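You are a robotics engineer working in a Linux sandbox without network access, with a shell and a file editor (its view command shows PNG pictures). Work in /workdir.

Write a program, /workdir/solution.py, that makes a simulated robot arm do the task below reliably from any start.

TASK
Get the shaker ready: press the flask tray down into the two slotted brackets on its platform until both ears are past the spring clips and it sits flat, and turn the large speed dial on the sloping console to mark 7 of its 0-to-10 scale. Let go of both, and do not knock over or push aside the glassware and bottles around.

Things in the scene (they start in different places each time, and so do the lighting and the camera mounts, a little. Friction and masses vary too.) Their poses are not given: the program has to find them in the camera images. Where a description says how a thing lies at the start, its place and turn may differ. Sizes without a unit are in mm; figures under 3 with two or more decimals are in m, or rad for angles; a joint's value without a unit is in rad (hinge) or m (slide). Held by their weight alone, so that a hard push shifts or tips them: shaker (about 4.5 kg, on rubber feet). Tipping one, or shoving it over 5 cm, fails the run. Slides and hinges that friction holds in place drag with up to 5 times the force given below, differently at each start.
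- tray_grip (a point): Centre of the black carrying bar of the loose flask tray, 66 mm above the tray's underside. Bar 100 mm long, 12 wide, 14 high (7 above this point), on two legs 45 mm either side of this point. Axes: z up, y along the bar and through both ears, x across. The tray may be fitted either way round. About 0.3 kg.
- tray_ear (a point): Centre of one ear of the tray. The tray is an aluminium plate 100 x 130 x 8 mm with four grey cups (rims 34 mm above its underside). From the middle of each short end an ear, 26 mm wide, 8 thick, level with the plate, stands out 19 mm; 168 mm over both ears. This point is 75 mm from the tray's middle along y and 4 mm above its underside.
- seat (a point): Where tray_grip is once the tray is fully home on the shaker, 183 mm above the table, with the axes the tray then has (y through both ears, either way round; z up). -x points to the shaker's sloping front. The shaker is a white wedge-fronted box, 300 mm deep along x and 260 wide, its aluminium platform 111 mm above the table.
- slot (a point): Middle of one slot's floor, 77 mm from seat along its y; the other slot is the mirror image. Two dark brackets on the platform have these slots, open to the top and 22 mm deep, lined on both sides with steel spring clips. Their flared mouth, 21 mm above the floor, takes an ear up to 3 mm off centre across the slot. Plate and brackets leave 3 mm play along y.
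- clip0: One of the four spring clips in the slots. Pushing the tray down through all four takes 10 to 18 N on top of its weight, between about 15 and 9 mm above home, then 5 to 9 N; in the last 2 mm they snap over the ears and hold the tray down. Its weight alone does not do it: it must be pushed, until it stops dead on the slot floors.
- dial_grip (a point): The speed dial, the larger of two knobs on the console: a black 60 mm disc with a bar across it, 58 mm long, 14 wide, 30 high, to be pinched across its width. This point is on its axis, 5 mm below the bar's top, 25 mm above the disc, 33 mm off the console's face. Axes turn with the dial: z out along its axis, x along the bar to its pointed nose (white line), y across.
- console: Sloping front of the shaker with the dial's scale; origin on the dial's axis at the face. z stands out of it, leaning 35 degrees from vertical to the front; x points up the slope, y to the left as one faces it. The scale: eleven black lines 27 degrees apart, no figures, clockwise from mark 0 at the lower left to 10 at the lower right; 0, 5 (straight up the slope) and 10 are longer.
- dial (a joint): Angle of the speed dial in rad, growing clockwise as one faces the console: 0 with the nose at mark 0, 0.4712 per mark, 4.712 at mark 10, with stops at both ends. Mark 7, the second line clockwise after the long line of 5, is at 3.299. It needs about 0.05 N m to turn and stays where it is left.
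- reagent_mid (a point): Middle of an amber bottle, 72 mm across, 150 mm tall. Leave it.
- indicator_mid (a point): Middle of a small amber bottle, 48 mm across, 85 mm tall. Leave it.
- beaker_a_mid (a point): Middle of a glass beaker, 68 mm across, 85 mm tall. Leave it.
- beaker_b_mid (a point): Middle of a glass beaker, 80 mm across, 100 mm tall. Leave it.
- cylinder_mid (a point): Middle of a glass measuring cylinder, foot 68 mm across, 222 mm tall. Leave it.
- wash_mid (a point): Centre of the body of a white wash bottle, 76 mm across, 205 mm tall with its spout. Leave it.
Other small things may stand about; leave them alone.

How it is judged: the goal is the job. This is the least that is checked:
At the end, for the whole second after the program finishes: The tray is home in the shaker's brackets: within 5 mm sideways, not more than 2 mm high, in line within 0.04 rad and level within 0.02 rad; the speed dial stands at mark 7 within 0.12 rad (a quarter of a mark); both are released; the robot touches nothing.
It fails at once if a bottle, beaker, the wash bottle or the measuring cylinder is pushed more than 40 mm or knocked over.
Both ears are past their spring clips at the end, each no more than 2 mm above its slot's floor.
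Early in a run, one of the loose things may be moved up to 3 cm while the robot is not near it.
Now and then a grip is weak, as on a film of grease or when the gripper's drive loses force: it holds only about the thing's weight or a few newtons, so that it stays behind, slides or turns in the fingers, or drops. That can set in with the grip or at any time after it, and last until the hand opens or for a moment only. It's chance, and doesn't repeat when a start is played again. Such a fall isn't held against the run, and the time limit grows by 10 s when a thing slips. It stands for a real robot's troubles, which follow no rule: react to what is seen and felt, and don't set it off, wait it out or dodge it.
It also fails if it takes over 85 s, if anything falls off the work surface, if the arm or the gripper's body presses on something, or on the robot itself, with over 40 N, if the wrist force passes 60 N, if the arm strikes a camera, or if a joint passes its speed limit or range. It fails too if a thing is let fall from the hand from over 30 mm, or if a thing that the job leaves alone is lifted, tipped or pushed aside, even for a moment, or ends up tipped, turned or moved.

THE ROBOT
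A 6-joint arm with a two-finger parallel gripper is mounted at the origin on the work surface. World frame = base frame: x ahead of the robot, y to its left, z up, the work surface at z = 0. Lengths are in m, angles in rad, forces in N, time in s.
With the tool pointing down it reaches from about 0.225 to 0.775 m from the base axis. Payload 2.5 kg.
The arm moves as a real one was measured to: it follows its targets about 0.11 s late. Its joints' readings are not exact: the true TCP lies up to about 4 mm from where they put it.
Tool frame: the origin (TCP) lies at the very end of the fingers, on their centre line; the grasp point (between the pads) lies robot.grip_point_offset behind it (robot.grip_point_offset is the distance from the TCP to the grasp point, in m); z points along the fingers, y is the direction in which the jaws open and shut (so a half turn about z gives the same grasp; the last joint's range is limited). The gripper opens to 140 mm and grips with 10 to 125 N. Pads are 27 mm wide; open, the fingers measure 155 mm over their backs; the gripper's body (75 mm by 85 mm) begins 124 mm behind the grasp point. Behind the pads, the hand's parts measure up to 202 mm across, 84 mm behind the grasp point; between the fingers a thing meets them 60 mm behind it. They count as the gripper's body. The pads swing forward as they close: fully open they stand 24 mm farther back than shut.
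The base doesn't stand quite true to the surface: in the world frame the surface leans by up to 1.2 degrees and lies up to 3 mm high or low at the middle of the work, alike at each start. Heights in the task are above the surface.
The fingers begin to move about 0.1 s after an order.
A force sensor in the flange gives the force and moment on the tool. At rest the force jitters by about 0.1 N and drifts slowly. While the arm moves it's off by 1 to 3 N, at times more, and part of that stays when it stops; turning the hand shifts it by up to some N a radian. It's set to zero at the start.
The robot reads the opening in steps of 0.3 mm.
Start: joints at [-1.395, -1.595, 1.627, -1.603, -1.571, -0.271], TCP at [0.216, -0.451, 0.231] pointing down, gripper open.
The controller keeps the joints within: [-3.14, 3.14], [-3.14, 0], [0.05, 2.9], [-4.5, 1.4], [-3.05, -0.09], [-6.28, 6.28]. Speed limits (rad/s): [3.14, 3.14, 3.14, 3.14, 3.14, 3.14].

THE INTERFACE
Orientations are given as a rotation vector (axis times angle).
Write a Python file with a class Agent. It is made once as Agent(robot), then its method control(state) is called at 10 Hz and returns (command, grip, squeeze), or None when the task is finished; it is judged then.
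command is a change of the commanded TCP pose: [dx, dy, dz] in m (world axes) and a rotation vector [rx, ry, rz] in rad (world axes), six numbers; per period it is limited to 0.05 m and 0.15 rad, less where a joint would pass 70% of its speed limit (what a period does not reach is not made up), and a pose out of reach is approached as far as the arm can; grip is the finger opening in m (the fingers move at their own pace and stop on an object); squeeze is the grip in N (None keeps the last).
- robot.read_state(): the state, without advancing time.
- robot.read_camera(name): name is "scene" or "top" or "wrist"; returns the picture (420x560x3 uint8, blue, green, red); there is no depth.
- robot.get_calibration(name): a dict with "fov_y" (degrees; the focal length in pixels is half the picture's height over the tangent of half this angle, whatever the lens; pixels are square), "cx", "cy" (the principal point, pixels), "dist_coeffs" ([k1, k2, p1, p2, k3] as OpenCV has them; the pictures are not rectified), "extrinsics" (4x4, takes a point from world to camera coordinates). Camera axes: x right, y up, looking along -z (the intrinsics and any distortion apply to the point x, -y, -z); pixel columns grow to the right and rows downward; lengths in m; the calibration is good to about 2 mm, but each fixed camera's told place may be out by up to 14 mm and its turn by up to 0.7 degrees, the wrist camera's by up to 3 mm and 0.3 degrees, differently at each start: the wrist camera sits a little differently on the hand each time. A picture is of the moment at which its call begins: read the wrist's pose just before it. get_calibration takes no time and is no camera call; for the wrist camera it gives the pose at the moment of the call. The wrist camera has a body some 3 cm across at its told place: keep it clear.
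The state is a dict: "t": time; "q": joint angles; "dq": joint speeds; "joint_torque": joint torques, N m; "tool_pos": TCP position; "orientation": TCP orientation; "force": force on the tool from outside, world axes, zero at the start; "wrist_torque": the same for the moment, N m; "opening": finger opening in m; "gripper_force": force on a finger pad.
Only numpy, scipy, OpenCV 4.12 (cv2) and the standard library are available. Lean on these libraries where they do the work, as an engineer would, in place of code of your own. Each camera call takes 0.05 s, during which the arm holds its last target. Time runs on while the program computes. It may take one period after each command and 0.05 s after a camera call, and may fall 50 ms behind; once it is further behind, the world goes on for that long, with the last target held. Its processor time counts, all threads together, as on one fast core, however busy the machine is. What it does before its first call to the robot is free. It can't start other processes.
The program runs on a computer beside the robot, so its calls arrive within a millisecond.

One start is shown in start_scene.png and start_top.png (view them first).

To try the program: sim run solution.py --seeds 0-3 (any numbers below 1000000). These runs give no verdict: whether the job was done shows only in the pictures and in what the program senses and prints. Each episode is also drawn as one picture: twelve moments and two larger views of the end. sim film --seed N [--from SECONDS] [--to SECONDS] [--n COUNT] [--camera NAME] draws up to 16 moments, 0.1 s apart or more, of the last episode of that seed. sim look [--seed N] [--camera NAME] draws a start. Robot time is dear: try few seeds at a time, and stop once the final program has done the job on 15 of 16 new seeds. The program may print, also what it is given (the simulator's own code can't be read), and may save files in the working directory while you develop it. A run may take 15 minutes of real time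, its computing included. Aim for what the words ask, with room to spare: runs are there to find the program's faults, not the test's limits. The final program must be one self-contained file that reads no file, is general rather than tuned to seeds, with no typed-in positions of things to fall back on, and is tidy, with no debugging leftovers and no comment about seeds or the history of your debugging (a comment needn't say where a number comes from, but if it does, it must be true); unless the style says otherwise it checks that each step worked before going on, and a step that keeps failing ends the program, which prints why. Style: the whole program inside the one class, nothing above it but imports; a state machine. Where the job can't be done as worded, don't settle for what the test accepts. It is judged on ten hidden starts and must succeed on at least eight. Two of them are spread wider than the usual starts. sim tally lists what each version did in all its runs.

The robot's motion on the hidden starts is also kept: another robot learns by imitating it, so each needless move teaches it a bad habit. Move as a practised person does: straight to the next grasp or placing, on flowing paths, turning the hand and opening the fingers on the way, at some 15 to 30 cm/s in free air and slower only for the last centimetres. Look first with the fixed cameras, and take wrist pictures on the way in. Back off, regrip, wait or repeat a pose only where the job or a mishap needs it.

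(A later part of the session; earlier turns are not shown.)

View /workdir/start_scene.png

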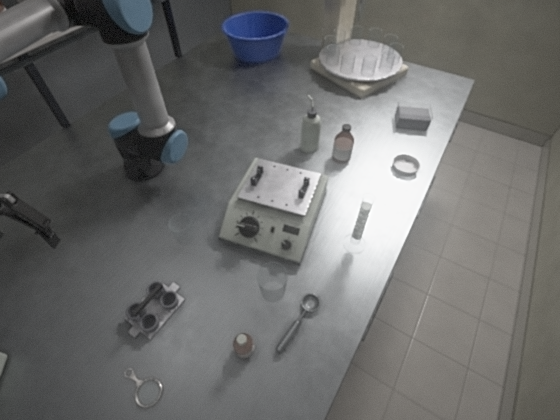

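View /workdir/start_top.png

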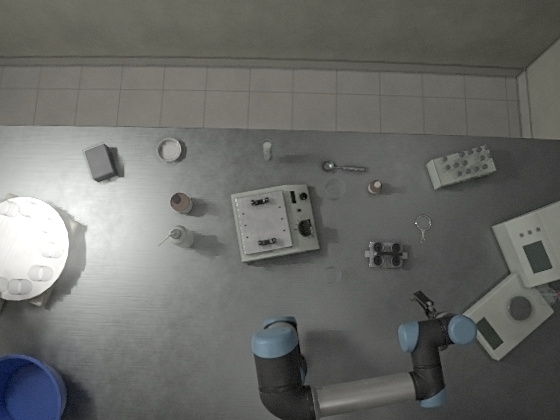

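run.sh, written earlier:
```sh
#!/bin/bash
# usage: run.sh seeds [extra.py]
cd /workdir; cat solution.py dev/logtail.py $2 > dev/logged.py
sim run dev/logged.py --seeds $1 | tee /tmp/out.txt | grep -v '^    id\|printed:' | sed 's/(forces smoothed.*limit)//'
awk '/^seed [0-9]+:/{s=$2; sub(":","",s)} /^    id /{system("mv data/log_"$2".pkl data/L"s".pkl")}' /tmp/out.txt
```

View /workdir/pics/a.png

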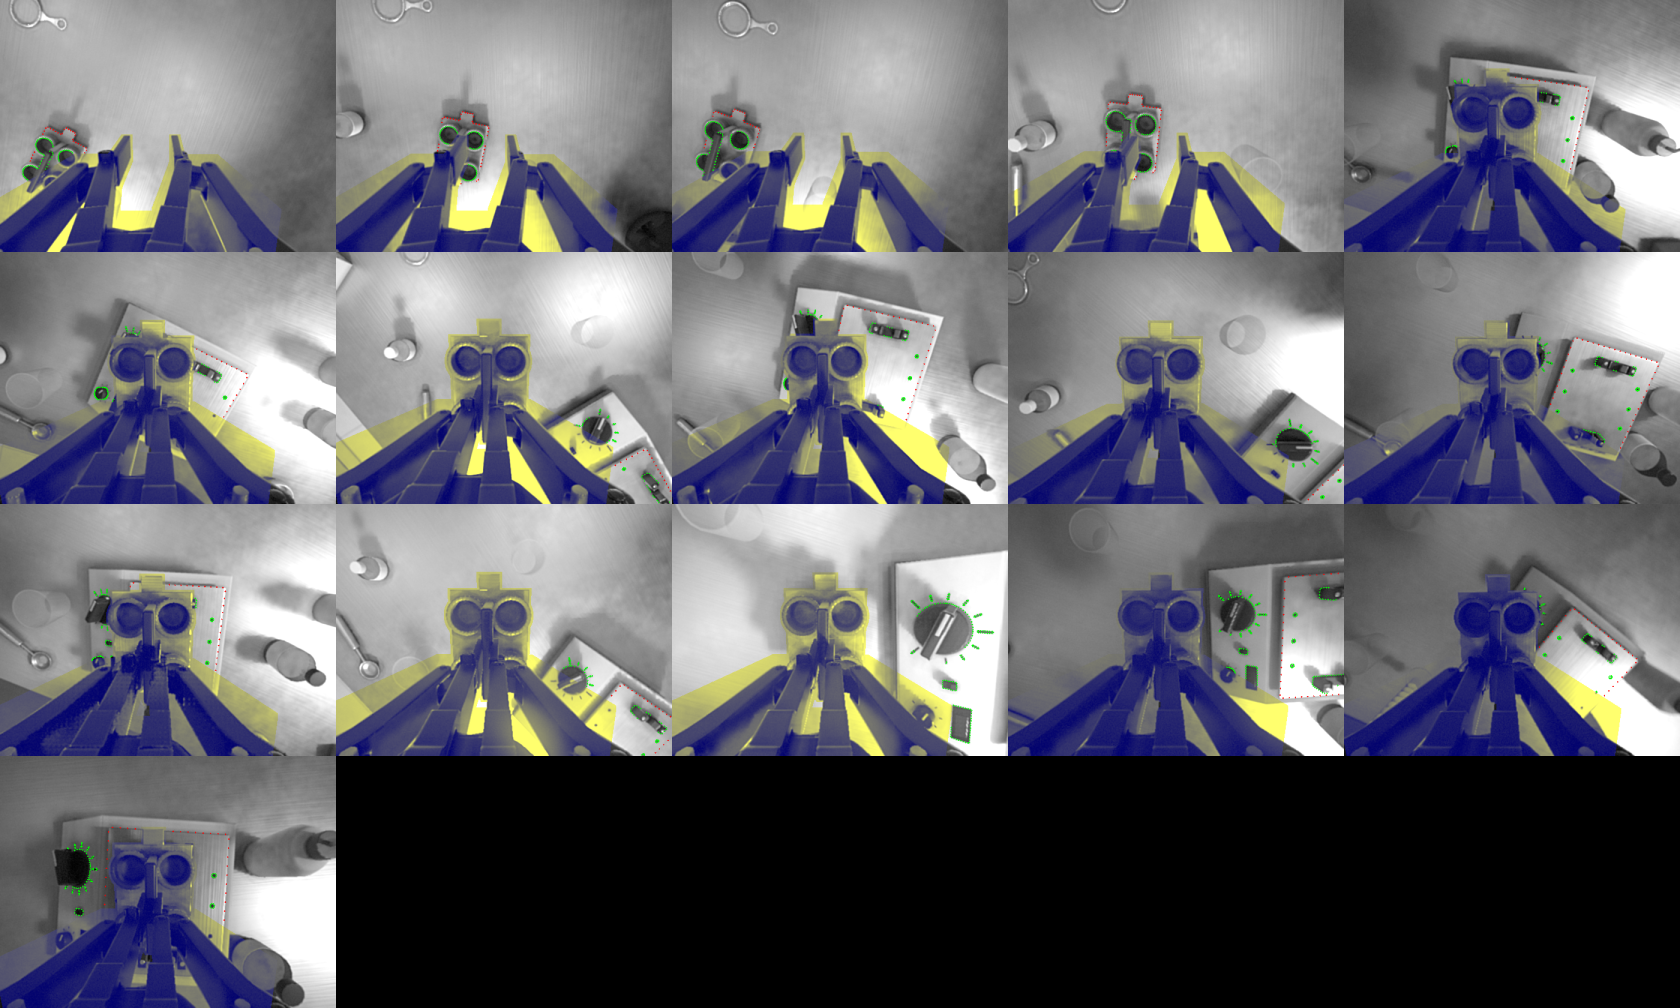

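```bash
cd /workdir; python3 - <<'E'
s=open('dev/t4.py').read()
i=s.index("            area = footprint");j=s.index("            _, score, _, at")
s=s[:i]+"""            scores = (cv2.matchTemplate(darkness, template - {v.split('_')[0]} * footprint, cv2.TM_CCORR)
                      - {v.split('_')[1]} * cv2.matchTemplate(np.float32(from_above(picture.clear)), template ** 2, cv2.TM_CCORR)) / (np.sum(template ** 2) + 1)
"""+s[j:]
s=s.replace("ns={};exec","src=src.replace('self._project(picture.view, pose[:3, 3])[::-1]','self._project(picture.view @ pose, np.vstack([c for c, _ in model]).mean(axis=0))[::-1]')\nns={};exec")
open('dev/t4.py','w').write(s)
E
export OMP_NUM_THREADS=1 OPENBLAS_NUM_THREADS=1; for v in 0.1_0.35 0.2_0.3 0.3_0.2 0.2_0.15; do python3 dev/t4.py $v & done; wait
```

```text
0.1_0.35 {'T': [166, 2, 0], 'S': [111, 21, 0], 'top': [24, 0, 0], 'scene': [16, 8, 0]}
0.3_0.2 {'T': [168, 0, 0], 'S': [102, 30, 0], 'top': [24, 0, 0], 'scene': [18, 6, 0]}
0.2_0.3 {'T': [167, 1, 0], 'S': [120, 12, 0], 'top': [24, 0, 0], 'scene': [17, 7, 0]}
0.2_0.15 {'T': [155, 13, 0], 'S': [100, 32, 0], 'top': [24, 0, 0], 'scene': [18, 6, 0]}
```

```bash
cd /workdir; python3 - <<'E'
s=open('dev/t4.py').read()
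i=s.index("            scores = (");j=s.index("            _, score, _, at")
s=s[:i]+"""            scores = (-cv2.matchTemplate(darkness, template, cv2.TM_SQDIFF, mask=footprint)
                      + {v} * cv2.matchTemplate(np.float32(from_above(1-picture.clear)), template ** 2, cv2.TM_CCORR)) / (np.sum(template ** 2) + 1)
"""+s[j:]
open('dev/t4.py','w').write(s)
E
export OMP_NUM_THREADS=1 OPENBLAS_NUM_THREADS=1; for v in 0.2 0.35 0.5 0.65; do python3 dev/t4.py $v & done; wait
```

```text
0.65 {'T': [168, 0, 0], 'S': [117, 15, 0], 'top': [24, 0, 0], 'scene': [22, 2, 0]}
0.5 {'T': [160, 8, 0], 'S': [114, 18, 0], 'top': [24, 0, 0], 'scene': [22, 2, 0]}
0.35 {'T': [157, 11, 0], 'S': [106, 26, 0], 'top': [24, 0, 0], 'scene': [22, 2, 0]}
0.2 {'T': [151, 17, 0], 'S': [96, 36, 0], 'top': [24, 0, 0], 'scene': [22, 2, 0]}
```

```bash
cd /workdir; cat > /tmp/e.py <<'E'
from edit import *
between('            error, _, at, _ = cv2.minMaxLoc','            found.append','''            errors = (cv2.matchTemplate(darkness, template, cv2.TM_SQDIFF, mask=footprint)
                      - cv2.matchTemplate(excused, template ** 2, cv2.TM_CCORR))
            error, _, at, _ = cv2.minMaxLoc(errors)
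''')
rep('''        found = []
''','''        excused = np.float32(0.65 * from_above(1 - picture.clear))     # hidden parts count less
        found = []
''')
rep('''        middle = self._project(picture.view, pose[:3, 3])[::-1]
''','''        middle = self._project(picture.view @ pose, self._corners(model).mean(axis=0))[::-1]
''')
rep('corners = np.vstack([corners for corners, _ in model])','corners = self._corners(model)')
rep('''    @staticmethod
    def _shades(model):
        return np.float32([0] + [shade for _, shade in model])

''','')
rep('''    def _model_tray''','''    @staticmethod
    def _corners(model):
        return np.vstack([corners for corners, _ in model])

    @staticmethod
    def _shades(model):
        return np.float32([0] + [shade for _, shade in model])

    def _model_tray''')
rep('CARRY_HEIGHT = 0.31','CARRY_HEIGHT = 0.32')
rep('DIAL_SQUEEZE = 40','DIAL_SQUEEZE = 60')
save()
E
PYTHONPATH=dev python3 /tmp/e.py; dev/run.sh 20-25; python3 dev/sum.py 20 21 22 23 24 25
```

View /workdir/pics/a.png

```text
seed 20: ran (17.43 s, 0.38 s of it while the program computed)
  peaks : {'wrist_N': 35.65, 'joint_speed': 0.44}
    Done: the tray is home and the dial reads 6.95.
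seed 21: ran (17.25 s, 0.35 s of it while the program computed)
  peaks : {'wrist_N': 34.15, 'joint_speed': 0.44}
    Done: the tray is home and the dial reads 6.99.
seed 22: ran (17.74 s, 0.44 s of it while the program computed)
  peaks : {'wrist_N': 32.95, 'joint_speed': 0.44}
    Done: the tray is home and the dial reads 6.95.
seed 23: ran (17.62 s, 0.42 s of it while the program computed)
  peaks : {'wrist_N': 35.4, 'joint_speed': 0.44}
    Done: the tray is home and the dial reads 6.96.
seed 24: ran (17.12 s, 0.53 s of it while the program computed)
  peaks : {'wrist_N': 34.1, 'joint_speed': 0.44}
    Done: the tray is home and the dial reads 6.97.
seed 25: ran (18.46 s, 0.41 s of it while the program computed)
  peaks : {'wrist_N': 33.67, 'joint_speed': 0.44}
    Done: the tray is home and the dial reads 6.97.
seed 20 drawn, picture: /workdir/pics/film_31_20.png
seed 21 drawn, picture: /workdir/pics/film_31_21.png
seed 22 drawn, picture: /workdir/pics/film_31_22.png
seed 23 drawn, picture: /workdir/pics/film_31_23.png
seed 24 drawn, picture: /workdir/pics/film_31_24.png
seed 25 drawn, picture: /workdir/pics/film_31_25.png
6 run
20 press 2.6s clipF 9 side 1 endh -0.9 home -0.5 -0.5 0.8 -8.0 -7.3 -2.1 seen dial 1.58 -> -0.026 defl 0.4 q6 -0.3..4.7 cpu 0.07
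21 press 2.5s clipF 7 side 2 endh 0.3 home -0.1 -0.7 0.6 -8.5 -6.4 1.3 seen dial 2.27 -> -0.006 defl 0.3 q6 -0.3..5.1 cpu 0.07
22 press 2.5s clipF 8 side 1 endh -0.1 home -0.3 -0.3 1.4 -6.2 -6.9 1.5 seen dial 1.76 -> -0.023 defl 0.5 q6 -0.3..4.8 cpu 0.14
23 press 2.4s clipF 8 side 2 endh 0.5 home -0.1 -0.6 1.3 -8.0 -5.5 1.9 seen dial 2.35 -> -0.017 defl 0.4 q6 -0.3..5.3 cpu 0.11
24 press 2.5s clipF 6 side 3 endh 0.1 home -0.3 -0.2 -0.0 -4.1 -6.1 -0.6 seen dial 2.08 -> -0.012 defl 0.4 q6 -0.3..4.8 cpu 0.20
25 press 2.4s clipF 8 side 1 endh 0.2 home -0.3 -0.3 0.9 -7.4 -6.6 -0.6 seen dial 0.33 -> -0.016 defl 0.3 q6 -0.3..4.9 cpu 0.07
```

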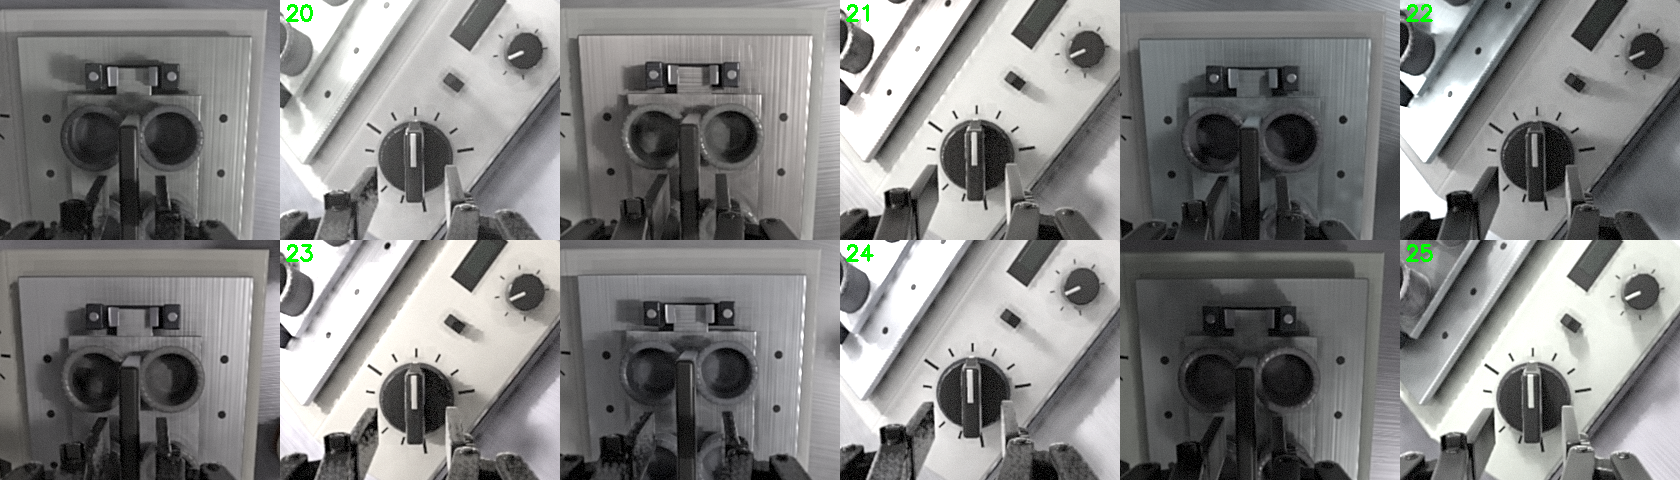

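```bash
cd /workdir; cat > /tmp/i1.py <<'X'
K={'p':0,'d':0}
def inject(s,st,out):
    n=s.state.__name__
    if n=='_press_tray' and K['p']>=0:
        K['p']+=1
        if K['p']>9: return out[0],.0125,out[2]
    elif K['p']>0: K['p']=-1
    if n=='_turn_dial' and K['d']>=0:
        K['d']+=1
        if K['d']>11: return out[0],.03,out[2]
    elif K['d']>0: K['d']=-1
    return out
X
cat > /tmp/i2.py <<'X'
_h=Base._home;_r=Base._read_dial
Agent._home=lambda s:_h(s) if s.failures else s._pose((0,.008,0))@_h(s)
Agent._read_dial=lambda s,p:_r(s,p) if len(s.failures)>1 else None
X
dev/run.sh 26 /tmp/i1.py; dev/run.sh 6 /tmp/i2.py; python3 dev/show.py 26 7.5 14 | awk 'NR%2'; python3 dev/show.py 6 7 11| awk 'NR<28'
cat > dev/st.py <<'E'
from off import *
import sys
for n in sys.argv[1:]:
    L,P=log(n);A=agent();H=[];z=[]
    for q in P:
        l=L[q[4]]
        if q[0]=='wrist' and l['name'] in('_carry_tray','_press_tray'):
            A.mount=l['mount'];p=pic(A,*q[:4]);H.append(A._fit(p,A.tray_model,p.hand@l['held'],A.HELD).support);z.append(vec(l['held'])[:4])
    i=[k for k,l in enumerate(L) if l['seen']['shaker']>0][0];j=[k for k,l in enumerate(L) if l['seen']['tray']>0][0]
    print(n,'held sup min %.2f'%min(H),np.min(z,0),np.max(z,0),'first lock tray %.2f shaker %.2f'%(np.linalg.norm(L[j]['st']['tool_pos']-L[j]['tray'][:3,3]),np.linalg.norm(L[i]['st']['tool_pos']-L[i]['seat'][:3,3])))
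E
python3 dev/st.py 4 5 7 20 21 22 23 24 25
```

```text
seed 26: ran (23.92 s, 0.87 s of it while the program computed)
  peaks : {'wrist_N': 39.56, 'joint_speed': 0.46}
    4.4 s: the tray slipped out of the fingers; trying again.
    12.1 s: the tray slid in the fingers; trying again.
    19.2 s: the dial is off its mark; trying again.
    Done: the tray is home and the dial reads 6.99.
seed 26 drawn, picture: /workdir/pics/film_32_26.png
1 run
seed 6: ran (21.65 s, 0.45 s of it while the program computed)
  peaks : {'wrist_N': 33.41, 'joint_speed': 0.44}
    8.3 s: the ears caught on the brackets; trying again.
    13.8 s: the dial's white line doesn't show; trying again.
    Done: the tray is home and the dial reads 7.00.
seed 6 drawn, picture: /workdir/pics/film_33_6.png
1 run
7.59 carry_tray p 461.1 -369.7 251.1 e 9.4 42.8 25.6 F -0.3 -2.5 -6.2 o 8.5 79 q6 1.98
7.79 carry_tray p 470.8 -326.9 275.6 e 11.2 52.9 15.0 F 0.8 -0.4 -2.4 o 8.5 79 q6 2.03
7.99 carry_tray p 482.3 -274.3 290.0 e 12.8 54.1 7.6 F 0.0 0.1 -5.1 o 8.5 79 q6 2.11
8.24 carry_tray p 495.4 -220.1 297.1 e 15.2 53.4 3.2 F -1.4 -1.1 -2.8 o 8.5 79 q6 2.20
8.44 carry_tray p 510.9 -167.1 300.0 e 16.8 53.6 0.4 F -1.7 0.8 -2.3 o 8.5 79 q6 2.29
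8.69 carry_tray p 528.8 -110.2 300.1 e 14.0 50.6 -1.4 F -1.0 -1.2 -2.1 o 8.5 79 q6 2.39
8.89 carry_tray p 543.0 -60.1 298.3 e 14.7 55.0 -2.6 F 0.4 -0.4 -4.1 o 8.5 79 q6 2.47
9.14 carry_tray p 557.8 -5.3 295.4 e 13.9 54.0 -5.7 F -0.9 0.3 -2.9 o 8.5 79 q6 2.57
9.45 carry_tray p 573.0 53.4 288.6 e 11.3 44.2 -10.8 F -0.6 -3.1 -1.6 o 8.5 79 q6 2.68
9.65 carry_tray p 584.1 96.0 277.1 e 6.2 23.4 -24.3 F -0.7 1.1 -0.8 o 8.5 79 q6 2.75
9.90 carry_tray p 590.1 118.5 251.6 e -0.4 1.4 -35.8 F -0.2 1.2 -1.3 o 8.5 79 q6 2.78
10.15 carry_tray p 589.6 119.6 213.9 e -0.4 -0.5 -21.4 F -0.5 -0.9 -0.6 o 8.5 79 q6 2.78
10.35 press_tray p 588.8 119.2 193.8 e 0.1 0.4 -6.1 F 0.2 -0.2 -3.9 o 8.5 79 q6 2.79
10.60 press_tray p 588.8 119.6 187.6 e 0.0 0.1 -5.0 F 0.2 0.3 -2.9 o 8.5 79 q6 2.79
10.85 press_tray p 588.7 119.7 182.1 e 0.1 -0.0 -3.0 F 0.1 0.3 -2.8 o 8.5 79 q6 2.78
11.05 press_tray p 588.7 119.7 178.9 e 0.1 -0.0 -3.2 F -0.2 0.8 -2.4 o 8.5 79 q6 2.78
11.30 press_tray p 588.7 119.7 175.4 e 0.0 -0.0 -3.0 F -0.2 0.6 0.5 o 8.5 80 q6 2.79
11.50 press_tray p 588.9 119.7 172.8 e -0.3 -0.1 -3.2 F -0.2 -0.1 4.1 o 8.5 80 q6 2.78
11.84 press_tray p 588.7 119.6 169.3 e -0.1 -0.0 -2.9 F -0.6 -0.1 0.1 o 12.5 0 q6 2.78
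12.04 press_tray p 588.6 119.6 166.4 e -0.1 0.0 -3.2 F -0.6 -0.1 -0.7 o 12.5 0 q6 2.78
12.37 find_tray p 588.6 119.6 163.2 e 0.0 -0.0 -0.0 F 0.2 0.3 -0.5 o 12.5 0 q6 2.78
12.57 find_tray p 588.6 119.6 163.2 e -0.0 -0.0 -0.0 F 0.1 0.4 -0.8 o 45.1 0 q6 2.78
12.77 reach_tray p 588.6 119.6 163.2 e -0.1 0.1 6.8 F 0.1 0.4 -0.6 o 45.1 0 q6 2.78
13.02 reach_tray p 588.5 119.7 169.6 e 0.0 0.0 5.2 F -0.3 -0.3 -1.1 o 45.1 0 q6 2.79
13.22 grip_tray p 588.6 119.8 174.7 e -0.1 0.0 0.1 F 0.2 0.3 0.1 o 45.1 0 q6 2.79
13.42 grip_tray p 588.6 119.8 174.9 e -0.0 0.0 -0.1 F -0.2 -0.0 0.9 o 8.5 80 q6 2.79
13.62 press_tray p 588.6 119.7 174.7 e -0.4 -0.3 -3.3 F -0.5 0.2 3.9 o 8.5 80 q6 2.79
13.82 press_tray p 588.3 119.5 171.5 e -0.1 -0.1 -3.5 F 0.3 0.6 -0.8 o 8.5 80 q6 2.79
7.10 carry_tray p 473.6 268.5 246.0 e -0.8 0.4 -31.7 F 0.0 -4.7 -0.2 o 8.5 79 q6 3.31
7.20 carry_tray p 473.3 268.9 230.2 e -0.7 -0.1 -27.4 F 1.0 -5.2 -3.1 o 8.5 79 q6 3.32
7.30 carry_tray p 472.7 268.9 215.0 e -0.3 -0.1 -19.2 F 0.5 -4.4 -1.6 o 8.5 79 q6 3.32
7.40 press_tray p 472.4 268.8 203.5 e -0.3 0.3 -11.7 F 1.1 -4.7 -2.6 o 8.5 79 q6 3.32
7.55 press_tray p 472.1 268.8 195.3 e -0.1 0.3 -7.0 F 0.8 -5.6 -2.7 o 8.5 79 q6 3.32
7.65 press_tray p 472.0 269.0 191.6 e -0.0 0.1 -5.6 F 1.0 -4.8 -2.6 o 8.5 79 q6 3.32
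7.75 press_tray p 471.9 269.0 188.3 e 0.1 0.0 -4.1 F 1.2 -4.8 -2.7 o 8.5 79 q6 3.32
7.90 press_tray p 471.8 269.0 185.6 e 0.1 0.0 -3.1 F 0.5 -4.9 -1.8 o 8.5 79 q6 3.32
8.00 press_tray p 472.1 269.1 184.4 e -0.2 -0.1 -3.0 F -1.2 -5.9 9.6 o 8.5 81 q6 3.32
8.10 press_tray p 472.5 269.2 183.9 e -0.6 -0.1 -3.0 F -5.0 -7.3 23.2 o 8.5 82 q6 3.32
8.20 press_tray p 472.7 269.2 183.7 e 0.0 0.0 0.0 F -6.3 -8.5 30.7 o 8.5 83 q6 3.32
8.30 carry_tray p 472.9 269.2 183.8 e -0.2 -0.0 6.8 F -4.4 -7.5 22.3 o 8.5 82 q6 3.32
8.40 carry_tray p 472.6 269.2 185.2 e 0.1 0.0 19.5 F 0.5 -4.8 -3.7 o 8.5 79 q6 3.32
8.50 carry_tray p 472.3 269.1 191.7 e 0.4 0.0 27.4 F 0.3 -4.6 -4.4 o 8.5 79 q6 3.32
8.65 carry_tray p 472.6 269.1 206.2 e 0.3 -1.2 23.3 F 0.7 -4.5 -4.0 o 8.5 79 q6 3.32
8.75 carry_tray p 472.7 268.9 218.1 e 0.7 -5.1 14.1 F 0.3 -4.8 -2.0 o 8.5 79 q6 3.32
8.85 carry_tray p 473.0 267.4 227.6 e 0.6 -5.9 -1.2 F -0.0 -4.9 -1.2 o 8.5 79 q6 3.31
9.00 carry_tray p 473.5 263.7 230.6 e -0.2 -2.5 -17.8 F 0.9 -3.7 -1.6 o 8.5 79 q6 3.31
9.10 carry_tray p 473.7 261.9 224.7 e -0.8 -0.8 -22.9 F 0.9 -5.3 -1.7 o 8.5 79 q6 3.30
9.20 carry_tray p 473.3 261.3 213.0 e -0.5 -0.2 -17.1 F 0.6 -6.0 -2.4 o 8.5 79 q6 3.30
9.30 press_tray p 472.8 261.1 202.6 e -0.5 -0.1 -10.7 F 1.4 -5.6 -3.2 o 8.5 79 q6 3.30
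9.45 press_tray p 472.5 261.0 195.3 e -0.4 -0.1 -6.9 F 1.0 -5.5 -2.9 o 8.5 79 q6 3.30
9.55 press_tray p 472.1 260.9 191.8 e -0.0 -0.0 -5.5 F 0.6 -4.9 -2.2 o 8.5 79 q6 3.30
9.65 press_tray p 472.0 260.9 188.5 e 0.1 0.0 -4.0 F 1.2 -4.7 -2.9 o 8.5 79 q6 3.30
9.80 press_tray p 471.9 260.8 185.8 e 0.1 0.0 -3.1 F 0.9 -5.2 -2.3 o 8.5 79 q6 3.30
9.90 press_tray p 471.9 260.8 184.2 e 0.1 0.0 -3.3 F 0.3 -4.2 -2.6 o 8.5 79 q6 3.30
10.00 press_tray p 471.9 260.8 182.5 e 0.1 0.0 -3.3 F 0.4 -4.2 -3.2 o 8.5 79 q6 3.30
4 held sup min 0.77 [  0.5  -0.3 -19.8   1.6] [  1.1   0.  -18.6   9.4] first lock tray 0.31 shaker 0.10
5 held sup min 0.89 [  0.2  -0.1 -15.9   0.7] [  0.4   0.2 -15.    5.1] first lock tray 0.24 shaker 0.43
7 held sup min 0.76 [  0.5  -0.4 -19.8   1.1] [  0.9  -0.1 -18.8   6.3] first lock tray 0.19 shaker 0.08
20 held sup min 0.79 [  0.4  -0.2 -20.4   1.3] [  0.9   0.3 -19.    7. ] first lock tray 0.29 shaker 0.12
21 held sup min 0.83 [  0.5  -0.3 -19.9   1.5] [  1.   -0.1 -18.9   7.8] first lock tray 0.23 shaker 0.13
22 held sup min 0.77 [ -0.1   0.  -20.8   0.7] [  0.4   0.2 -19.3   5.5] first lock tray 0.30 shaker 0.49
23 held sup min 0.85 [  0.5  -0.3 -20.1   0.8] [  0.8  -0.  -19.3   7.9] first lock tray 0.12 shaker 0.27
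24 held sup min 0.84 [ -0.   -0.3 -19.2   1.2] [  0.4  -0.1 -13.1   7.7] first lock tray 0.34 shaker 0.11
25 held sup min 0.85 [  0.   -0.3 -20.    0.3] [  0.3  -0.1 -19.3   5.9] first lock tray 0.30 shaker 0.46
```

```bash
cd /workdir; cat > dev/kin.py <<'E'
from off import *
DH=[(.1625,0,np.pi/2),(0,-.425,0),(0,-.3922,0),(.1333,0,np.pi/2),(.0997,0,-np.pi/2),(.3434,0,0)]
def fk(q):
    T=np.diag([-1.,-1,1,1]);F=[]
    for t,(d,a,al) in zip(q,DH):
        F.append(T);c,s,ca,sa=np.cos(t),np.sin(t),np.cos(al),np.sin(al)
        T=T@np.array([[c,-s*ca,s*sa,a*c],[s,c*ca,-c*sa,a*s],[0,sa,ca,d],[0,0,0,1]])
    F=np.array(F);return T,np.c_[np.cross(F[:,:3,2],T[:3,3]-F[:,:3,3]),F[:,:3,2]].T
A=agent();q0=A.now['q'];E=np.linalg.inv(fk(q0)[0])@A.target;print(E[:3,3])
rng=np.random.default_rng(1);out=[]
for k in range(150):
    A=agent();A.now=dict(A.now);q=q0.copy();u=lambda a,b:rng.choice([a,b,rng.uniform(a,b)])
    c=[u(.39,.67),u(.08,.33),u(65,135),u(.36,.65),u(-.45,-.17),rng.uniform(0,180),u(0,4)]
    A.seat=pose(c[0],c[1],.183,np.radians(c[2]));A.tray=pose(c[3],c[4],.066,np.radians(c[5]));A.dial=c[6]*.4712
    A._fresh=lambda *a:True;A._holds=lambda w:True;A._see_tray=A._see_shaker=A._see_carried=lambda:None;A.now['gripper_force']=80;Q=[q];mx={}
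    for st in(A._reach_tray,A._grip_tray,A._carry_tray,lambda:A._move([A._home()]),A._reach_dial,A._turn_dial,lambda:A._move([A._back(A.target,.06)])):
        if st==A._reach_dial:A.tray=A.seat
        for _ in st():
            for _ in range(4):
                T,J=fk(q);T=T@E;q=q+np.linalg.solve(J,np.r_[(A.target-T)[:3,3],R.from_matrix(A.target[:3,:3]@T[:3,:3].T).as_rotvec()])
            A.now.update(tool_pos=A.target[:3,3],orientation=R.from_matrix(A.target[:3,:3]).as_rotvec(),dq=(Q[-1]-Q[max(-2,-len(Q))])*10,q=Q[-1])
            mx[st.__name__]=max(mx.get(st.__name__,0),abs(q-Q[-1]).max()*10);Q.append(q)
    out.append((max(mx.values()),max(mx,key=mx.get),np.round(c,2),np.min(Q,0),np.max(Q,0)))
out.sort(key=lambda o:-o[0])
for o in out[:10]:print(round(o[0],2),*o[1:3])
ok=[o for o in out if o[0]<5];print(np.min([o[3] for o in ok],0),np.max([o[4] for o in ok],0))
E
OMP_NUM_THREADS=1 python3 dev/kin.py
```

```text
[-0.0006 -0.0003 -0.    ]
8417.27 _turn_dial [  0.67   0.13 135.     0.65  -0.45 114.65   0.  ]
6548.98 _reach_dial [  0.67   0.19 135.     0.36  -0.17  65.69   4.  ]
6037.56 _turn_dial [  0.67   0.29 135.     0.36  -0.17  38.63   4.  ]
4451.77 _reach_dial [  0.67   0.33 135.     0.4   -0.17 141.54   2.17]
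4153.43 _reach_dial [  0.62   0.33 135.     0.36  -0.35  22.97   4.  ]
4132.79 _reach_dial [  0.61   0.08 135.     0.65  -0.45 178.07   1.33]
3642.44 _reach_dial [  0.66   0.08 135.     0.36  -0.17 156.25   0.2 ]
3272.73 _reach_dial [  0.62   0.29 135.     0.57  -0.45  42.82   0.  ]
2871.05 _turn_dial [  0.67   0.3  135.     0.53  -0.45  18.44   0.  ]
2740.55 _turn_dial [  0.67   0.08 135.     0.36  -0.17 164.41   0.  ]
[-1.4095 -2.5851 -0.7289 -2.3762 -1.5708 -2.1561] [ 0.4397  0.0202  2.6225 -0.2924 -0.9599  5.9042]
```

```bash
cd /workdir; cat > /tmp/e.py <<'E'
from edit import *
rep('''    def _back(self, hand, distance):
''','''    def _stretch(self, hand):
        """Distance from the shoulder to the first wrist joint with the hand at this pose."""
        wrist = self._back(hand, self.HAND_LENGTH)[:3, 3] - (0, 0, self.SHOULDER_HEIGHT)
        pan = np.arctan2(wrist[1], wrist[0]) - np.arcsin(min(self.WRIST_ASIDE / np.hypot(*wrist[:2]), 1))
        aside = np.array([-np.sin(pan), np.cos(pan), 0])
        ahead = np.cross(hand[:3, 2], aside)
        ahead /= np.linalg.norm(ahead)
        return np.linalg.norm(wrist - self.WRIST_ASIDE * aside - self.WRIST_AHEAD * ahead)

    def _drawn_in(self, hand):
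        """A pose in free air, drawn towards the base if the elbow would straighten to get there."""
        excess = max(self._stretch(hand) - 0.97 * self.ARM_LENGTH, 0)
        return self._pose((*(-1.2 * excess * hand[:2, 3] / np.hypot(*hand[:2, 3])), 0)) @ hand

    def _back(self, hand, distance):
''')
rep('''    # The hand (m, s, N)
''','''    # The arm (m)
    SHOULDER_HEIGHT = 0.1625
    ARM_LENGTH = 0.817          # upper arm and forearm
    WRIST_ASIDE, WRIST_AHEAD = 0.1333, 0.0997
    HAND_LENGTH = 0.3434        # from the wrist's centre to the TCP

    # Moving and gripping (m, s, N)
''')
between('        stand_offs = (','    def _move','''
        def route():
            end = goal()
            if astride:
                return [start, self._back(end, -shift[2] / 2), end]
            return [start, *way_out, self._drawn_in(self._back(end, 0.12)), self._back(end, 0.04), end]

        return self._follow(route, look)

''')
rep(' if beside_bar and not astride else',' if beside_bar else')
rep('yield from self._move([self._back(self.target, 0.06)])','yield from self._move([self._back(self.target, 0.04), self._drawn_in(self._back(self.target, 0.06))])')
rep('self._back(self.target, 0.08), view]','self._back(self.target, 0.08), self._drawn_in(view)]')
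rep('''            return self._find_dial
        for remaining''','''            return self._find_dial
        if self._stretch(self._dial_grasp(self.dial)) > self.ARM_LENGTH - 0.005:
            print("Giving up: the arm can't reach the dial along its axis.")
            return None
        for remaining''')
rep('''                limit /= 2
''','''                limit /= 2
            if np.abs(self.now["dq"][:5]).max() > self.JOINT_SPEED:
                limit = min(limit, 0.85 * speed)
''')
rep('''    OPEN = 0.045
''','''    JOINT_SPEED = 1.4           # rad/s; the hand slows when an arm joint turns faster
    OPEN = 0.045
''')
save()
E
cp solution.py /tmp/prev.py; PYTHONPATH=dev python3 /tmp/e.py
python3 - <<'E'
s=open('dev/kin.py').read()
s=s.replace("    A._fresh=","    c.append(A._stretch(A._dial_grasp(0))*10)\n    if c[-1]>8.12 or np.hypot(c[3],c[4])>.76:continue\n    A._fresh=").replace('range(150)','range(300)').replace('out[:10]','out[:14]')
open('dev/kin.py','w').write(s)
E
OMP_NUM_THREADS=1 python3 dev/kin.py; cd dev; cd ..; PYTHONPATH=dev python3 -c "
from off import *
A=agent()
for x in(.6,.63,.66,.69):
  o=[]
  for a in(100,110,120,130):A.seat=pose(x,.15,.183,np.radians(a));o.append(A._stretch(A._dial_grasp(0)))
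  print(x,np.round(o,3))"
```

```text
[-0.0006 -0.0003 -0.    ]
23759.47 <lambda> [  0.65   0.33 135.     0.36  -0.44 135.89   4.     8.11]
787.14 <lambda> [  0.64   0.33 135.     0.36  -0.17  55.97   0.     8.01]
21.5 <lambda> [  0.67   0.08 121.2    0.62  -0.2   67.75   0.     7.96]
12.01 _reach_dial [  0.67   0.08 123.38   0.65  -0.17  89.39   4.     8.06]
10.72 <lambda> [  0.62   0.33 135.     0.36  -0.35  22.97   4.     7.78]
8.02 <lambda> [  0.67   0.33 127.03   0.65  -0.29  15.95   4.     7.87]
5.37 <lambda> [  0.67   0.26 126.95   0.63  -0.17  32.58   0.     7.9 ]
2.72 _reach_dial [ 0.39  0.33 65.    0.36 -0.45 39.75  0.27  2.12]
2.59 _reach_dial [ 0.39  0.33 65.    0.65 -0.38 18.16  0.    2.12]
2.59 _reach_dial [ 0.39  0.33 65.    0.57 -0.45 21.32  0.    2.12]
2.59 _reach_dial [  0.39   0.33  65.     0.36  -0.41 143.32   0.     2.12]
2.59 _reach_dial [  0.39   0.33  65.     0.46  -0.3  179.31   0.     2.12]
2.59 _reach_dial [  0.39   0.33  65.     0.57  -0.45 140.9    0.     2.12]
2.54 _reach_dial [ 0.39  0.33 65.34  0.65 -0.17 66.18  0.    2.14]
[-1.4105 -2.5846 -0.1379 -2.3762 -1.5708 -3.1013] [ 0.4397 -0.2947  2.6225 -0.616  -0.9599  5.9042]
Traceback (most recent call last):
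  File "<string>", line 2, in <module>
    from off import *
  File "/workdir/dev/off.py", line 1, in <module>
    from u import *
  File "/workdir/dev/u.py", line 1, in <module>
    import pickle,numpy as np,cv2
ModuleNotFoundError: No module named 'cv2'
```

```bash
cd /workdir; cat > /tmp/e.py <<'E'
from edit import *
rep('[self._back(self.target, 0.04), self._drawn_in(self._back(self.target, 0.06))]','[self._back(self.target, 0.05)]')
rep('0.85 * speed','0.75 * speed');rep('JOINT_SPEED = 1.4','JOINT_SPEED = 1.2')
rep('''        self.tray = self.seat = self.dial = None
''','''        self.tray = self.seat = None
        self.dial = None            # its angle, while that is known
''')
rep('''    def _finish(self):
        print(f"Done: the tray is home and the dial reads {self.dial / self.MARK:.2f}.")
''','''    def _finish(self):
        """Come to rest and report."""
        yield from self._wait(self.PERIOD)
        print(f"Done: the tray is home and the dial reads {self.dial / self.MARK:.2f}.")
''')
rep('return self._finish() if','return self._finish if');rep('return self._finish()','return self._finish')
rep('''Poses are 4x4 matrices in the world frame.
''','''Poses are 4x4 matrices in the world frame.

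        look > reach_tray > grip_tray > carry_tray > press_tray > release_tray
             > reach_dial > turn_dial > release_dial > withdraw > finish

    After a mishap, find_tray and find_dial lead back into this chain.
''')
save()
E
PYTHONPATH=dev python3 /tmp/e.py; OMP_NUM_THREADS=1 python3 dev/kin.py | cut -c1-90; awk 'length>110' solution.py; wc -l solution.py; sed -n 1,470p solution.py
```

```text
[-0.0006 -0.0003 -0.    ]
787.14 <lambda> [  0.64   0.33 135.     0.36  -0.17  55.97   0.     8.01]
545.2 <lambda> [  0.65   0.33 135.     0.36  -0.44 135.89   4.     8.11]
21.5 <lambda> [  0.67   0.08 121.2    0.62  -0.2   67.75   0.     7.96]
10.72 <lambda> [  0.62   0.33 135.     0.36  -0.35  22.97   4.     7.78]
8.02 <lambda> [  0.67   0.33 127.03   0.65  -0.29  15.95   4.     7.87]
5.37 <lambda> [  0.67   0.26 126.95   0.63  -0.17  32.58   0.     7.9 ]
3.92 <lambda> [  0.67   0.08 123.38   0.65  -0.17  89.39   4.     8.06]
2.91 _reach_dial [ 0.39  0.28 65.    0.47 -0.32  1.84  0.    2.28]
2.87 _reach_dial [  0.39   0.27  65.     0.43  -0.45 107.23   0.     2.3 ]
2.77 _reach_dial [  0.39   0.22  65.     0.6   -0.17 134.34   0.     2.46]
2.62 _reach_dial [ 0.39  0.19 65.    0.36 -0.17 65.32  0.    2.55]
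2.6 _reach_dial [  0.39   0.33  65.     0.57  -0.45 140.9    0.     2.12]
2.6 _reach_dial [ 0.39  0.33 65.    0.65 -0.38 18.16  0.    2.12]
2.6 _reach_dial [  0.39   0.33  65.     0.36  -0.41 143.32   0.     2.12]
[-1.4102 -2.5846 -0.4495 -2.3762 -1.5708 -3.1013] [ 0.4397 -0.1312  2.6225 -0.4469 -0.9599
838 solution.py
from itertools import product
from types import SimpleNamespace

import cv2
import numpy as np
from scipy.interpolate import BSpline
from scipy.optimize import least_squares
from scipy.spatial.transform import Rotation


class Agent:
    """Seats the flask tray in the shaker's brackets, then turns the speed dial to mark 7.

    A state machine: each state is a generator that yields one command per period, checks
    its own result and returns the next state. Poses are 4x4 matrices in the world frame.

        look > reach_tray > grip_tray > carry_tray > press_tray > release_tray
             > reach_dial > turn_dial > release_dial > withdraw > finish

    After a mishap, find_tray and find_dial lead back into this chain.
    """

    # The things (m, rad)
    GRIP_HEIGHT = 0.066         # tray_grip above the tray's underside
    SEAT_HEIGHT = 0.183
    BAR_WIDTH = 0.012
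    CARRY_HEIGHT = 0.32         # of tray_grip: the tray clears the tallest glassware
    MARK = 0.4712
    DIAL_GOAL = 7 * MARK
    DIAL_TOP = 0.038            # top of the dial's bar, off the console's face
    DIAL_WIDTH = 0.014
    DIAL_TOLERANCE = 0.06

    # The arm (m)
    SHOULDER_HEIGHT = 0.1625
    ARM_LENGTH = 0.817          # upper arm and forearm
    WRIST_ASIDE, WRIST_AHEAD = 0.1333, 0.0997
    HAND_LENGTH = 0.3434        # from the wrist's centre to the TCP

    # Moving and gripping (m, s, N)
    PERIOD = 0.1
    SPEED = 0.28
    ACCELERATION = 0.7
    BRAKING = 0.4
    CORNERING = 1.3
    TURN_LENGTH = 0.2           # a turn of 1 rad takes as long as a move of this length
    JOINT_SPEED = 1.2           # rad/s; the hand slows when an arm joint turns faster
    OPEN = 0.045
    TRAY_SQUEEZE = 80
    DIAL_SQUEEZE = 60
    PRESS_FORCE = 32
    SIDE_FORCE = 8              # beyond this, the hand gives way to the dial
    TRIES = 4

    # Vision. Shades of model parts: metal has edges of either contrast, vague parts have none.
    METAL, VAGUE, DARK = 0.125, 0.875, 1.0
    SUPPORT = 0.7               # share of the dark outlines that must lie on edges
    # How far a fit may be expected to shift and turn a guess, along and about its axes
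    UPRIGHT = (0.01, 0.01, 0.0001, 0.0001, 0.0001, 0.1)
    RESTING = (0.005, 0.005, 0.003, 0.008, 0.008, 0.03)
    HELD = (0.001, 0.003, 0.003, 0.002, 0.002, 0.005)
    SLID = (0.001, 0.01, 0.01, 0.1, 0.002, 0.005)
    FALLEN = (0.01, 0.01, 0.02, 0.2, 0.2, 0.1)
    MOUNTED = (0.003, 0.003, 0.002, 0.003, 0.003, 0.004)
    PAD_BIAS = (0.001, 0, 0.0026)   # from the pads' outline in a picture to their nominal place

    def __init__(self, robot):
        cv2.setNumThreads(1)
        self.robot = robot
        self.console = self._pose((-0.150, 0.045, -0.1217), (0, -np.radians(35), 0))   # from seat
        self.tray_model = self._model_tray()
        self.shaker_model = self._model_shaker()
        self.down = self._pose(rotvec=(np.pi, 0, 0))
        self.mount = np.eye(4)      # corrects the wrist camera's told place on the hand
        self.tray = self.seat = None
        self.dial = None            # its angle, while that is known
        self.held = None            # the tray in the tool frame
        self.way_round = None       # the seated tray in the seat's frame
        self.seen = {"tray": -np.inf, "shaker": -np.inf}
        self.failures = {}
        self.grip, self.squeeze = self.OPEN, self.TRAY_SQUEEZE
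        self.now = robot.read_state()
        self.target = self._hand()
        self.command = np.zeros(6)
        self.state = self._look()

    def control(self, state):
        self.now = state
        while self.state is not None:
            try:
                self.command = next(self.state)
                return self.command, self.grip, self.squeeze
            except StopIteration as ended:
                self.state = ended.value() if ended.value else None
        return None

    # ----------------------------------------------------------------- states

    def _retry(self, trouble, state):
        """The state to go on with after a failed step, or None if it has failed too often."""
        self.failures[trouble] = self.failures.get(trouble, 0) + 1
        if self.failures[trouble] >= self.TRIES:
            print(f"Giving up: {trouble}, {self.TRIES} times.")
            return None
        print(f"{self.now['t']:.1f} s: {trouble}; trying again.")
        return state

    def _look(self):
        """Find shaker and tray with the fixed cameras, and true the wrist camera on the pads."""
        for name in ("top", "scene"):
            picture = self._picture(name)
            if self.seat is None:
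                self.seat = self._survey(picture, self.shaker_model, self.SEAT_HEIGHT, 360)
            if self.tray is None:
                self.tray = self._survey(picture, self.tray_model, self.GRIP_HEIGHT, 180)
            if self.seat is not None and self.tray is not None:
                self._true_wrist_camera()
                return self._reach_tray
        yield from self._wait(0.3)
        return self._retry("the fixed cameras don't show both shaker and tray", self._look)

    def _reach_tray(self):
        """Swoop onto the tray's bar, steering by wrist pictures."""
        grasp = self._choose_grasp()
        for remaining, pose in self._approach(lambda: self.tray @ grasp, self._see_tray):
            if remaining < 0.06 and not self._fresh("tray"):
                return self._retry("the tray is not under the hand", self._find_tray)
            yield self._go(pose)
        return self._grip_tray

    def _grip_tray(self):
        """Pinch the bar, and settle which way round the tray goes in."""
        yield from self._close(self.TRAY_SQUEEZE)
        if not self._holds(self.BAR_WIDTH):
            return self._retry("the fingers missed the tray's bar", self._find_tray)
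        if self.now["gripper_force"] < self.TRAY_SQUEEZE / 4:
            return self._retry("the grip on the tray is weak", self._find_tray)
        self.held = np.linalg.inv(self._hand()) @ self.tray
        if self._tray_is_over_slots():
            self.way_round = self._spin(0 if self.tray[:3, 1] @ self.seat[:3, 1] > 0 else np.pi)
            return self._press_tray
        spin = self._choose_way_round(self._yaw(self.target))[1]
        self.way_round = self._spin(spin if self.held[0, 1] > 0 else spin + np.pi)
        return self._carry_tray

    def _carry_tray(self):
        """Lift the tray over what stands in the way and bring its ears just above the slots."""
        start = self.target
        tray = start @ self.held
        over_platform = np.linalg.norm((tray - self.seat)[:2, 3]) < 0.08
        height = self.SEAT_HEIGHT + 0.07 if over_platform else self.CARRY_HEIGHT
        rise = max(height - tray[2, 3], 0.02)

        def route():
            home = self._home()
            return [start, self._raised(start, 0.2 * rise), self._raised(start, rise),
                    self._back(home, height - self.SEAT_HEIGHT),
                    self._back(home, 0.05), self._back(home, 0.033)]

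        for _, pose in self._follow(route, self._see_carried, end_speed=0.04):
            if not self._holds(self.BAR_WIDTH):
                yield from self._brake()
                return self._retry("the tray slipped out of the fingers", self._find_tray)
            yield self._go(pose)
        self._see_carried()
        if not (self._fresh("tray", 3) and self._fresh("shaker", 1.5)):
            return self._retry("ears and slots are not in view", self._carry_tray)
        return self._press_tray

    def _press_tray(self):
        """Push the ears through the clips, slowing as they resist, until the tray stops dead."""
        home, held, up = self._home(), self.held, self.seat[:3, 2]
        height = (self.target - home)[:3, 3] @ up
        free, push, periods = self.now["force"], 0.0, 0
        while push < self.PRESS_FORCE:
            periods += 1
            if periods % 4 == 0 and push < self.PRESS_FORCE / 2:
                self._see_held(self._picture("wrist"))
            slid = np.linalg.norm((self.held - held)[:3, 3])
            if slid > 0.005 or height < -0.009 or not self._holds(self.BAR_WIDTH):
                return self._retry("the tray slid in the fingers", self._find_tray)
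            speed = np.interp(height, (0, 0.005, 0.024, 0.03), (0.01, 0.018, 0.018, 0.04))
            height -= self.PERIOD * max(speed * min(1 - push / self.PRESS_FORCE, 1), 0.005)
            yield self._go(self._pose(height * up) @ home, max_turn=0.01)
            push = (self.now["force"] - free) @ up
        self.tray = self._hand() @ self.held
        if self._offset(self.seat, self.tray)[0][2] > 0.016:
            yield self._go(self._hand())
            return self._retry("the ears caught on the brackets", self._carry_tray)
        return self._release_tray

    def _release_tray(self):
        """Let go, and see that the tray stays down."""
        yield from self._open()
        picture = self._picture("wrist")
        self._see_tray(picture)
        self._see_shaker(picture)
        shift, turn = self._offset(self.seat @ self.way_round, self.tray)
        if np.linalg.norm(shift[:2]) > 0.005 or shift[2] > 0.0025 or np.abs(turn).max() > 0.03:
            return self._retry("the tray is not home", self._find_tray)
        return self._reach_dial

    def _find_tray(self):
        """After a mishap: let go, and look for the tray wherever and however it now lies."""
        yield from self._open()
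        yield from self._wait(0.3)
        self.target = self._hand()
        for name in ("wrist", "scene", "top"):
            tray = self._locate_fallen(self._picture(name))
            if tray is not None:
                self.tray, self.seen["tray"] = tray, self.robot.read_state()["t"]
                return self._reach_tray
        if self.target[2, 3] < self.CARRY_HEIGHT:
            yield from self._move([self._back(self.target, 0.1)])
        return self._retry("no camera shows the tray lying with its bar up", self._find_tray)

    def _reach_dial(self):
        """Arc over to the dial and come in along its axis, the camera on the side of its nose."""
        if self.dial is None:
            return self._find_dial
        if self._stretch(self._dial_grasp(self.dial)) > self.ARM_LENGTH - 0.005:
            print("Giving up: the arm can't reach the dial along its axis.")
            return None
        for remaining, pose in self._approach(lambda: self._dial_grasp(self.dial), self._see_shaker):
            if remaining < 0.05 and not self._fresh("shaker", 1.5):
                return self._retry("the console is not in view", self._find_dial)
            yield self._go(pose)
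        return self._turn_dial

    def _turn_dial(self):
        """Pinch the dial's bar and turn it to the mark, giving way to side forces."""
        yield from self._close(self.DIAL_SQUEEZE)
        free = self.now["force"]
        way = np.array([self.target @ self._spin(angle)
                        for angle in np.linspace(0, self.DIAL_GOAL - self.dial, 4)])
        self.dial = None
        for _, pose in self._follow(lambda: way):
            if not self._holds(self.DIAL_WIDTH):
                break
            yield self._go(pose)
            force = self.now["force"] - free
            excess = force * (1 - self.SIDE_FORCE / max(np.linalg.norm(force), self.SIDE_FORCE))
            way[:, :3, 3] += 2.5e-5 * excess
        yield from self._wait(self.PERIOD)
        return self._release_dial

    def _release_dial(self):
        """Let go and read the dial, while the fingers are still there to correct it."""
        yield from self._open()
        self._see_shaker()
        if self.dial is not None and not self._dial_is_set():
            return self._retry("the dial is off its mark", self._reach_dial)
        return self._withdraw

    def _withdraw(self):
        """Back clear of the dial and confirm its setting."""
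        yield from self._move([self._back(self.target, 0.05)])
        self._see_shaker()
        if not self._dial_is_set():
            return self._retry("the dial is not seen on its mark", self._reach_dial)
        return self._finish

    def _find_dial(self):
        """Read the dial from another side, where the light falls differently."""
        sides = np.array((2, 5, 0, 7)) * self.MARK
        trouble = "the dial's white line doesn't show"
        self.dial = None
        view = self._back(self._dial_grasp(sides[self.failures.get(trouble, 0) % len(sides)]), 0.12)
        yield from self._move([self._back(self.target, 0.08), self._drawn_in(view)], self._see_shaker)
        if self.dial is None:
            return self._retry(trouble, self._find_dial)
        return self._finish if self._dial_is_set() else self._reach_dial

    def _finish(self):
        """Come to rest and report."""
        yield from self._wait(self.PERIOD)
        print(f"Done: the tray is home and the dial reads {self.dial / self.MARK:.2f}.")

    # ------------------------------------------------------- goals and checks

    def _choose_way_round(self, yaw):
        """How to fit the tray so that the hand turns least from this yaw to the dial.

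        Returns that turning, and the seat's spin for a tray whose y is the hand's x."""
        at_dial = self._yaw(self._dial_grasp(2 * self.MARK if self.dial is None else self.dial))
        options = []
        for spin in (0, np.pi):
            at_seat = self._yaw(self.seat) + spin + np.pi / 2
            options.append((np.hypot(self._wrap(at_seat - yaw), 1.5 * self._wrap(at_dial - at_seat)), spin))
        return min(options)

    def _choose_grasp(self):
        """The hand's pose on the tray: of the two ways round, the one with less turning in all."""
        def turning(grasp):
            yaw = self._yaw(self.tray @ grasp)
            later = 0 if self._tray_is_over_slots() else self._choose_way_round(yaw)[0]
            return np.hypot(1.3 * self._wrap(yaw - self._yaw(self.target)), later)

        return min((self._pose((0, 0, -self.robot.grip_point_offset), (0, 0, spin)) @ self.down
                    for spin in (-np.pi / 2, np.pi / 2)), key=turning)

    def _home(self):
        """The hand's pose with the tray that it holds fully seated."""
        return self.seat @ self.way_round @ np.linalg.inv(self.held)

    def _dial_grasp(self, angle):
        on_bar = self._pose((0, 0, self.DIAL_TOP - 0.02), (0, 0, 5 * self.MARK - angle))
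        return self.seat @ self.console @ on_bar @ self.down

    def _holds(self, width):
        """Whether the fingers stand on something this wide; the pads give a few mm."""
        return width - 0.007 < self.now["opening"] < width + 0.003

    def _fresh(self, thing, seconds=0.8):
        return self.now["t"] - self.seen[thing] < seconds

    def _tray_is_over_slots(self):
        ears = self._apply(np.linalg.inv(self.seat) @ self.tray, self._box((0,), (-75, 75), (-62,)))
        return np.abs(np.abs(ears[:, :2]) - (0, 0.075)).max() < 0.004

    def _dial_is_set(self):
        return self.dial is not None and abs(self.dial - self.DIAL_GOAL) < self.DIAL_TOLERANCE

    # ------------------------------------------------------------- sightings

    def _survey(self, picture, model, height, turn):
        """Look for a thing standing upright anywhere within the arm's reach."""
        guesses = [self._pose((0.5, 0, height), (0, 0, angle))
                   for angle in np.radians(np.arange(0, turn, 12))]
        return self._locate(picture, model, guesses, 0.55, self.UPRIGHT)

    def _locate_fallen(self, picture):
        """Look for the tray about where it was last seen: flat first, then ever more tilted."""
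        x, y, _ = self.tray[:3, 3]
        best = self._fit(picture, self.tray_model, self.tray, self.RESTING)
        for tilt, directions in ((0, 1), (0.35, 6), (0.7, 8)):
            if best.support > 0.85:
                break
            leans = [(tilt * np.cos(angle), tilt * np.sin(angle), 0)
                     for angle in np.linspace(0, 2 * np.pi, directions, endpoint=False)]
            for height in np.linspace(self.GRIP_HEIGHT, self.SEAT_HEIGHT + 0.01, 3):
                guesses = [self._pose((x, y, height), lean) @ self._spin(yaw)
                           for lean, yaw in product(leans, np.radians(np.arange(0, 180, 15)))]
                matches = self._search(picture, self.tray_model, guesses, 0.22, 0.006)
                fit = self._best_fit(picture, matches[:8], self.FALLEN)
                if fit.support > best.support and 0.05 < fit.pose[2, 3] < 0.22 and fit.pose[2, 2] > 0.65:
                    best = fit
        return best.pose if best.support > self.SUPPORT else None

    def _true_wrist_camera(self):
        """The pads' true place on the hand is known, so their picture tells the camera's."""
        picture = self._picture("wrist")
        picture.clear[:] = 1
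        fit = self._fit(picture, self._model_hand(self.now["opening"]), picture.hand,
                        self.MOUNTED, (10, 5, 2.5))
        if fit.support > self.SUPPORT / 2:
            self.mount = np.linalg.inv(picture.hand) @ fit.pose @ self._pose(self.PAD_BIAS)

    def _see_tray(self, picture=None):
        picture = picture or self._picture("wrist")
        tray = self._track(picture, self.tray_model, self.tray, self.RESTING)
        if tray is not None:
            self.tray, self.seen["tray"] = tray, self.now["t"]

    def _see_held(self, picture):
        """Measure how the tray sits in the fingers, in which it may have slid or swung."""
        self.tray = picture.hand @ self.held
        fit = self._fit(picture, self.tray_model, self.tray, self.HELD)
        if fit.support < self.SUPPORT or np.linalg.norm((fit.pose - self.tray)[:3, 3]) > 0.0015:
            guesses = [self.tray @ self._pose((0, 0, slide), (swing, 0, 0))
                       for slide, swing in product((-0.014, 0, 0.014), (-0.2, 0, 0.2))]
            slid = self._best_fit(picture, guesses, self.SLID)
            if slid.closeness > fit.closeness + 0.04:
                fit = slid
        if fit.support > self.SUPPORT - 0.1:
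            self.tray, self.seen["tray"] = fit.pose, self.now["t"]
            self.held = np.linalg.inv(picture.hand) @ fit.pose

    def _see_carried(self):
        picture = self._picture("wrist")
        self._see_held(picture)
        self._see_shaker(picture)

    def _see_shaker(self, picture=None):
        picture = self._without(picture or self._picture("wrist"), self.tray_model, self.tray)
        seat = self._track(picture, self.shaker_model, self.seat, self.RESTING)
        if seat is None:
            return
        self.seat, self.seen["shaker"] = seat, self.now["t"]
        dial = self._read_dial(picture)
        if dial is not None:
            self.dial = dial

    # ----------------------------------------------------------------- motion

    def _hand(self):
        return self._pose(self.now["tool_pos"], self.now["orientation"])

    def _go(self, pose, max_turn=0.149):
        """The command that takes the target to this pose, or as far as one period allows."""
        shift = pose[:3, 3] - self.target[:3, 3]
        turn = Rotation.from_matrix(pose[:3, :3] @ self.target[:3, :3].T).as_rotvec()
        shift /= max(np.linalg.norm(shift) / 0.045, 1)
        turn /= max(np.linalg.norm(turn) / max_turn, 1)
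        position = self.target[:3, 3] + shift
        self.target = self._pose(rotvec=turn) @ self.target
        self.target[:3, 3] = position
        return np.r_[shift, turn]

    def _wait(self, seconds):
        for _ in range(round(seconds / self.PERIOD)):
            yield np.zeros(6)

    def _brake(self):
        for _ in range(2):
            yield self._go(self._pose(self.command[:3] / 2.5) @ self.target)

    def _close(self, squeeze):
        """Shut the fingers until they stand still."""
        self.grip, self.squeeze = 0.0, squeeze
        yield from self._wait(0.2)
        for _ in range(15):
            before = self.now["opening"]
            yield np.zeros(6)
            if before - self.now["opening"] < 0.0005:
                break

    def _open(self):
        """Open the fingers until they are well clear of a bar."""
        self.grip = self.OPEN
        for _ in range(15):
            if self.now["opening"] > 0.03:
                break
            yield from self._wait(self.PERIOD)

    def _approach(self, goal, look):
        """Bring the open fingers onto a bar at goal(), along their own axis."""
        start = self.target
        shift, turn = self._offset(goal(), start)
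        astride = np.linalg.norm(shift[:2]) + 0.02 * np.linalg.norm(turn) < 0.014
        beside_bar = min(np.linalg.norm(shift), np.linalg.norm((start - self.tray)[:3, 3])) < 0.06
        way_out = [self._back(start, 0.08)] if beside_bar else []

        def route():
            end = goal()
            if astride:
                return [start, self._back(end, -shift[2] / 2), end]
            return [start, *way_out, self._drawn_in(self._back(end, 0.12)), self._back(end, 0.04), end]

        return self._follow(route, look)

    def _move(self, corners, look=None):
        way = [self.target, *corners]
        for _, pose in self._follow(lambda: way, look):
            yield self._go(pose)

    def _follow(self, route, look=None, end_speed=0.0):
        """Fly a spline that rounds the corners of route(), which look() may shift on the way.

        Yields the distance that remains and the next pose."""
        corners = self._coordinates(route())
        degree = min(2, len(corners) - 1)
        knots = np.pad(np.linspace(0, 1, len(corners) - degree + 1), degree, mode="edge")
        progress, speed, remaining, since_look = 0.0, 0.0, 1.0, 0
        while True:
            since_look += 1
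            if look and remaining > 0.015 and since_look >= (3 if remaining < 0.25 else 5):
                look()
                since_look = 0
            shift = self._coordinates(route()) - corners
```

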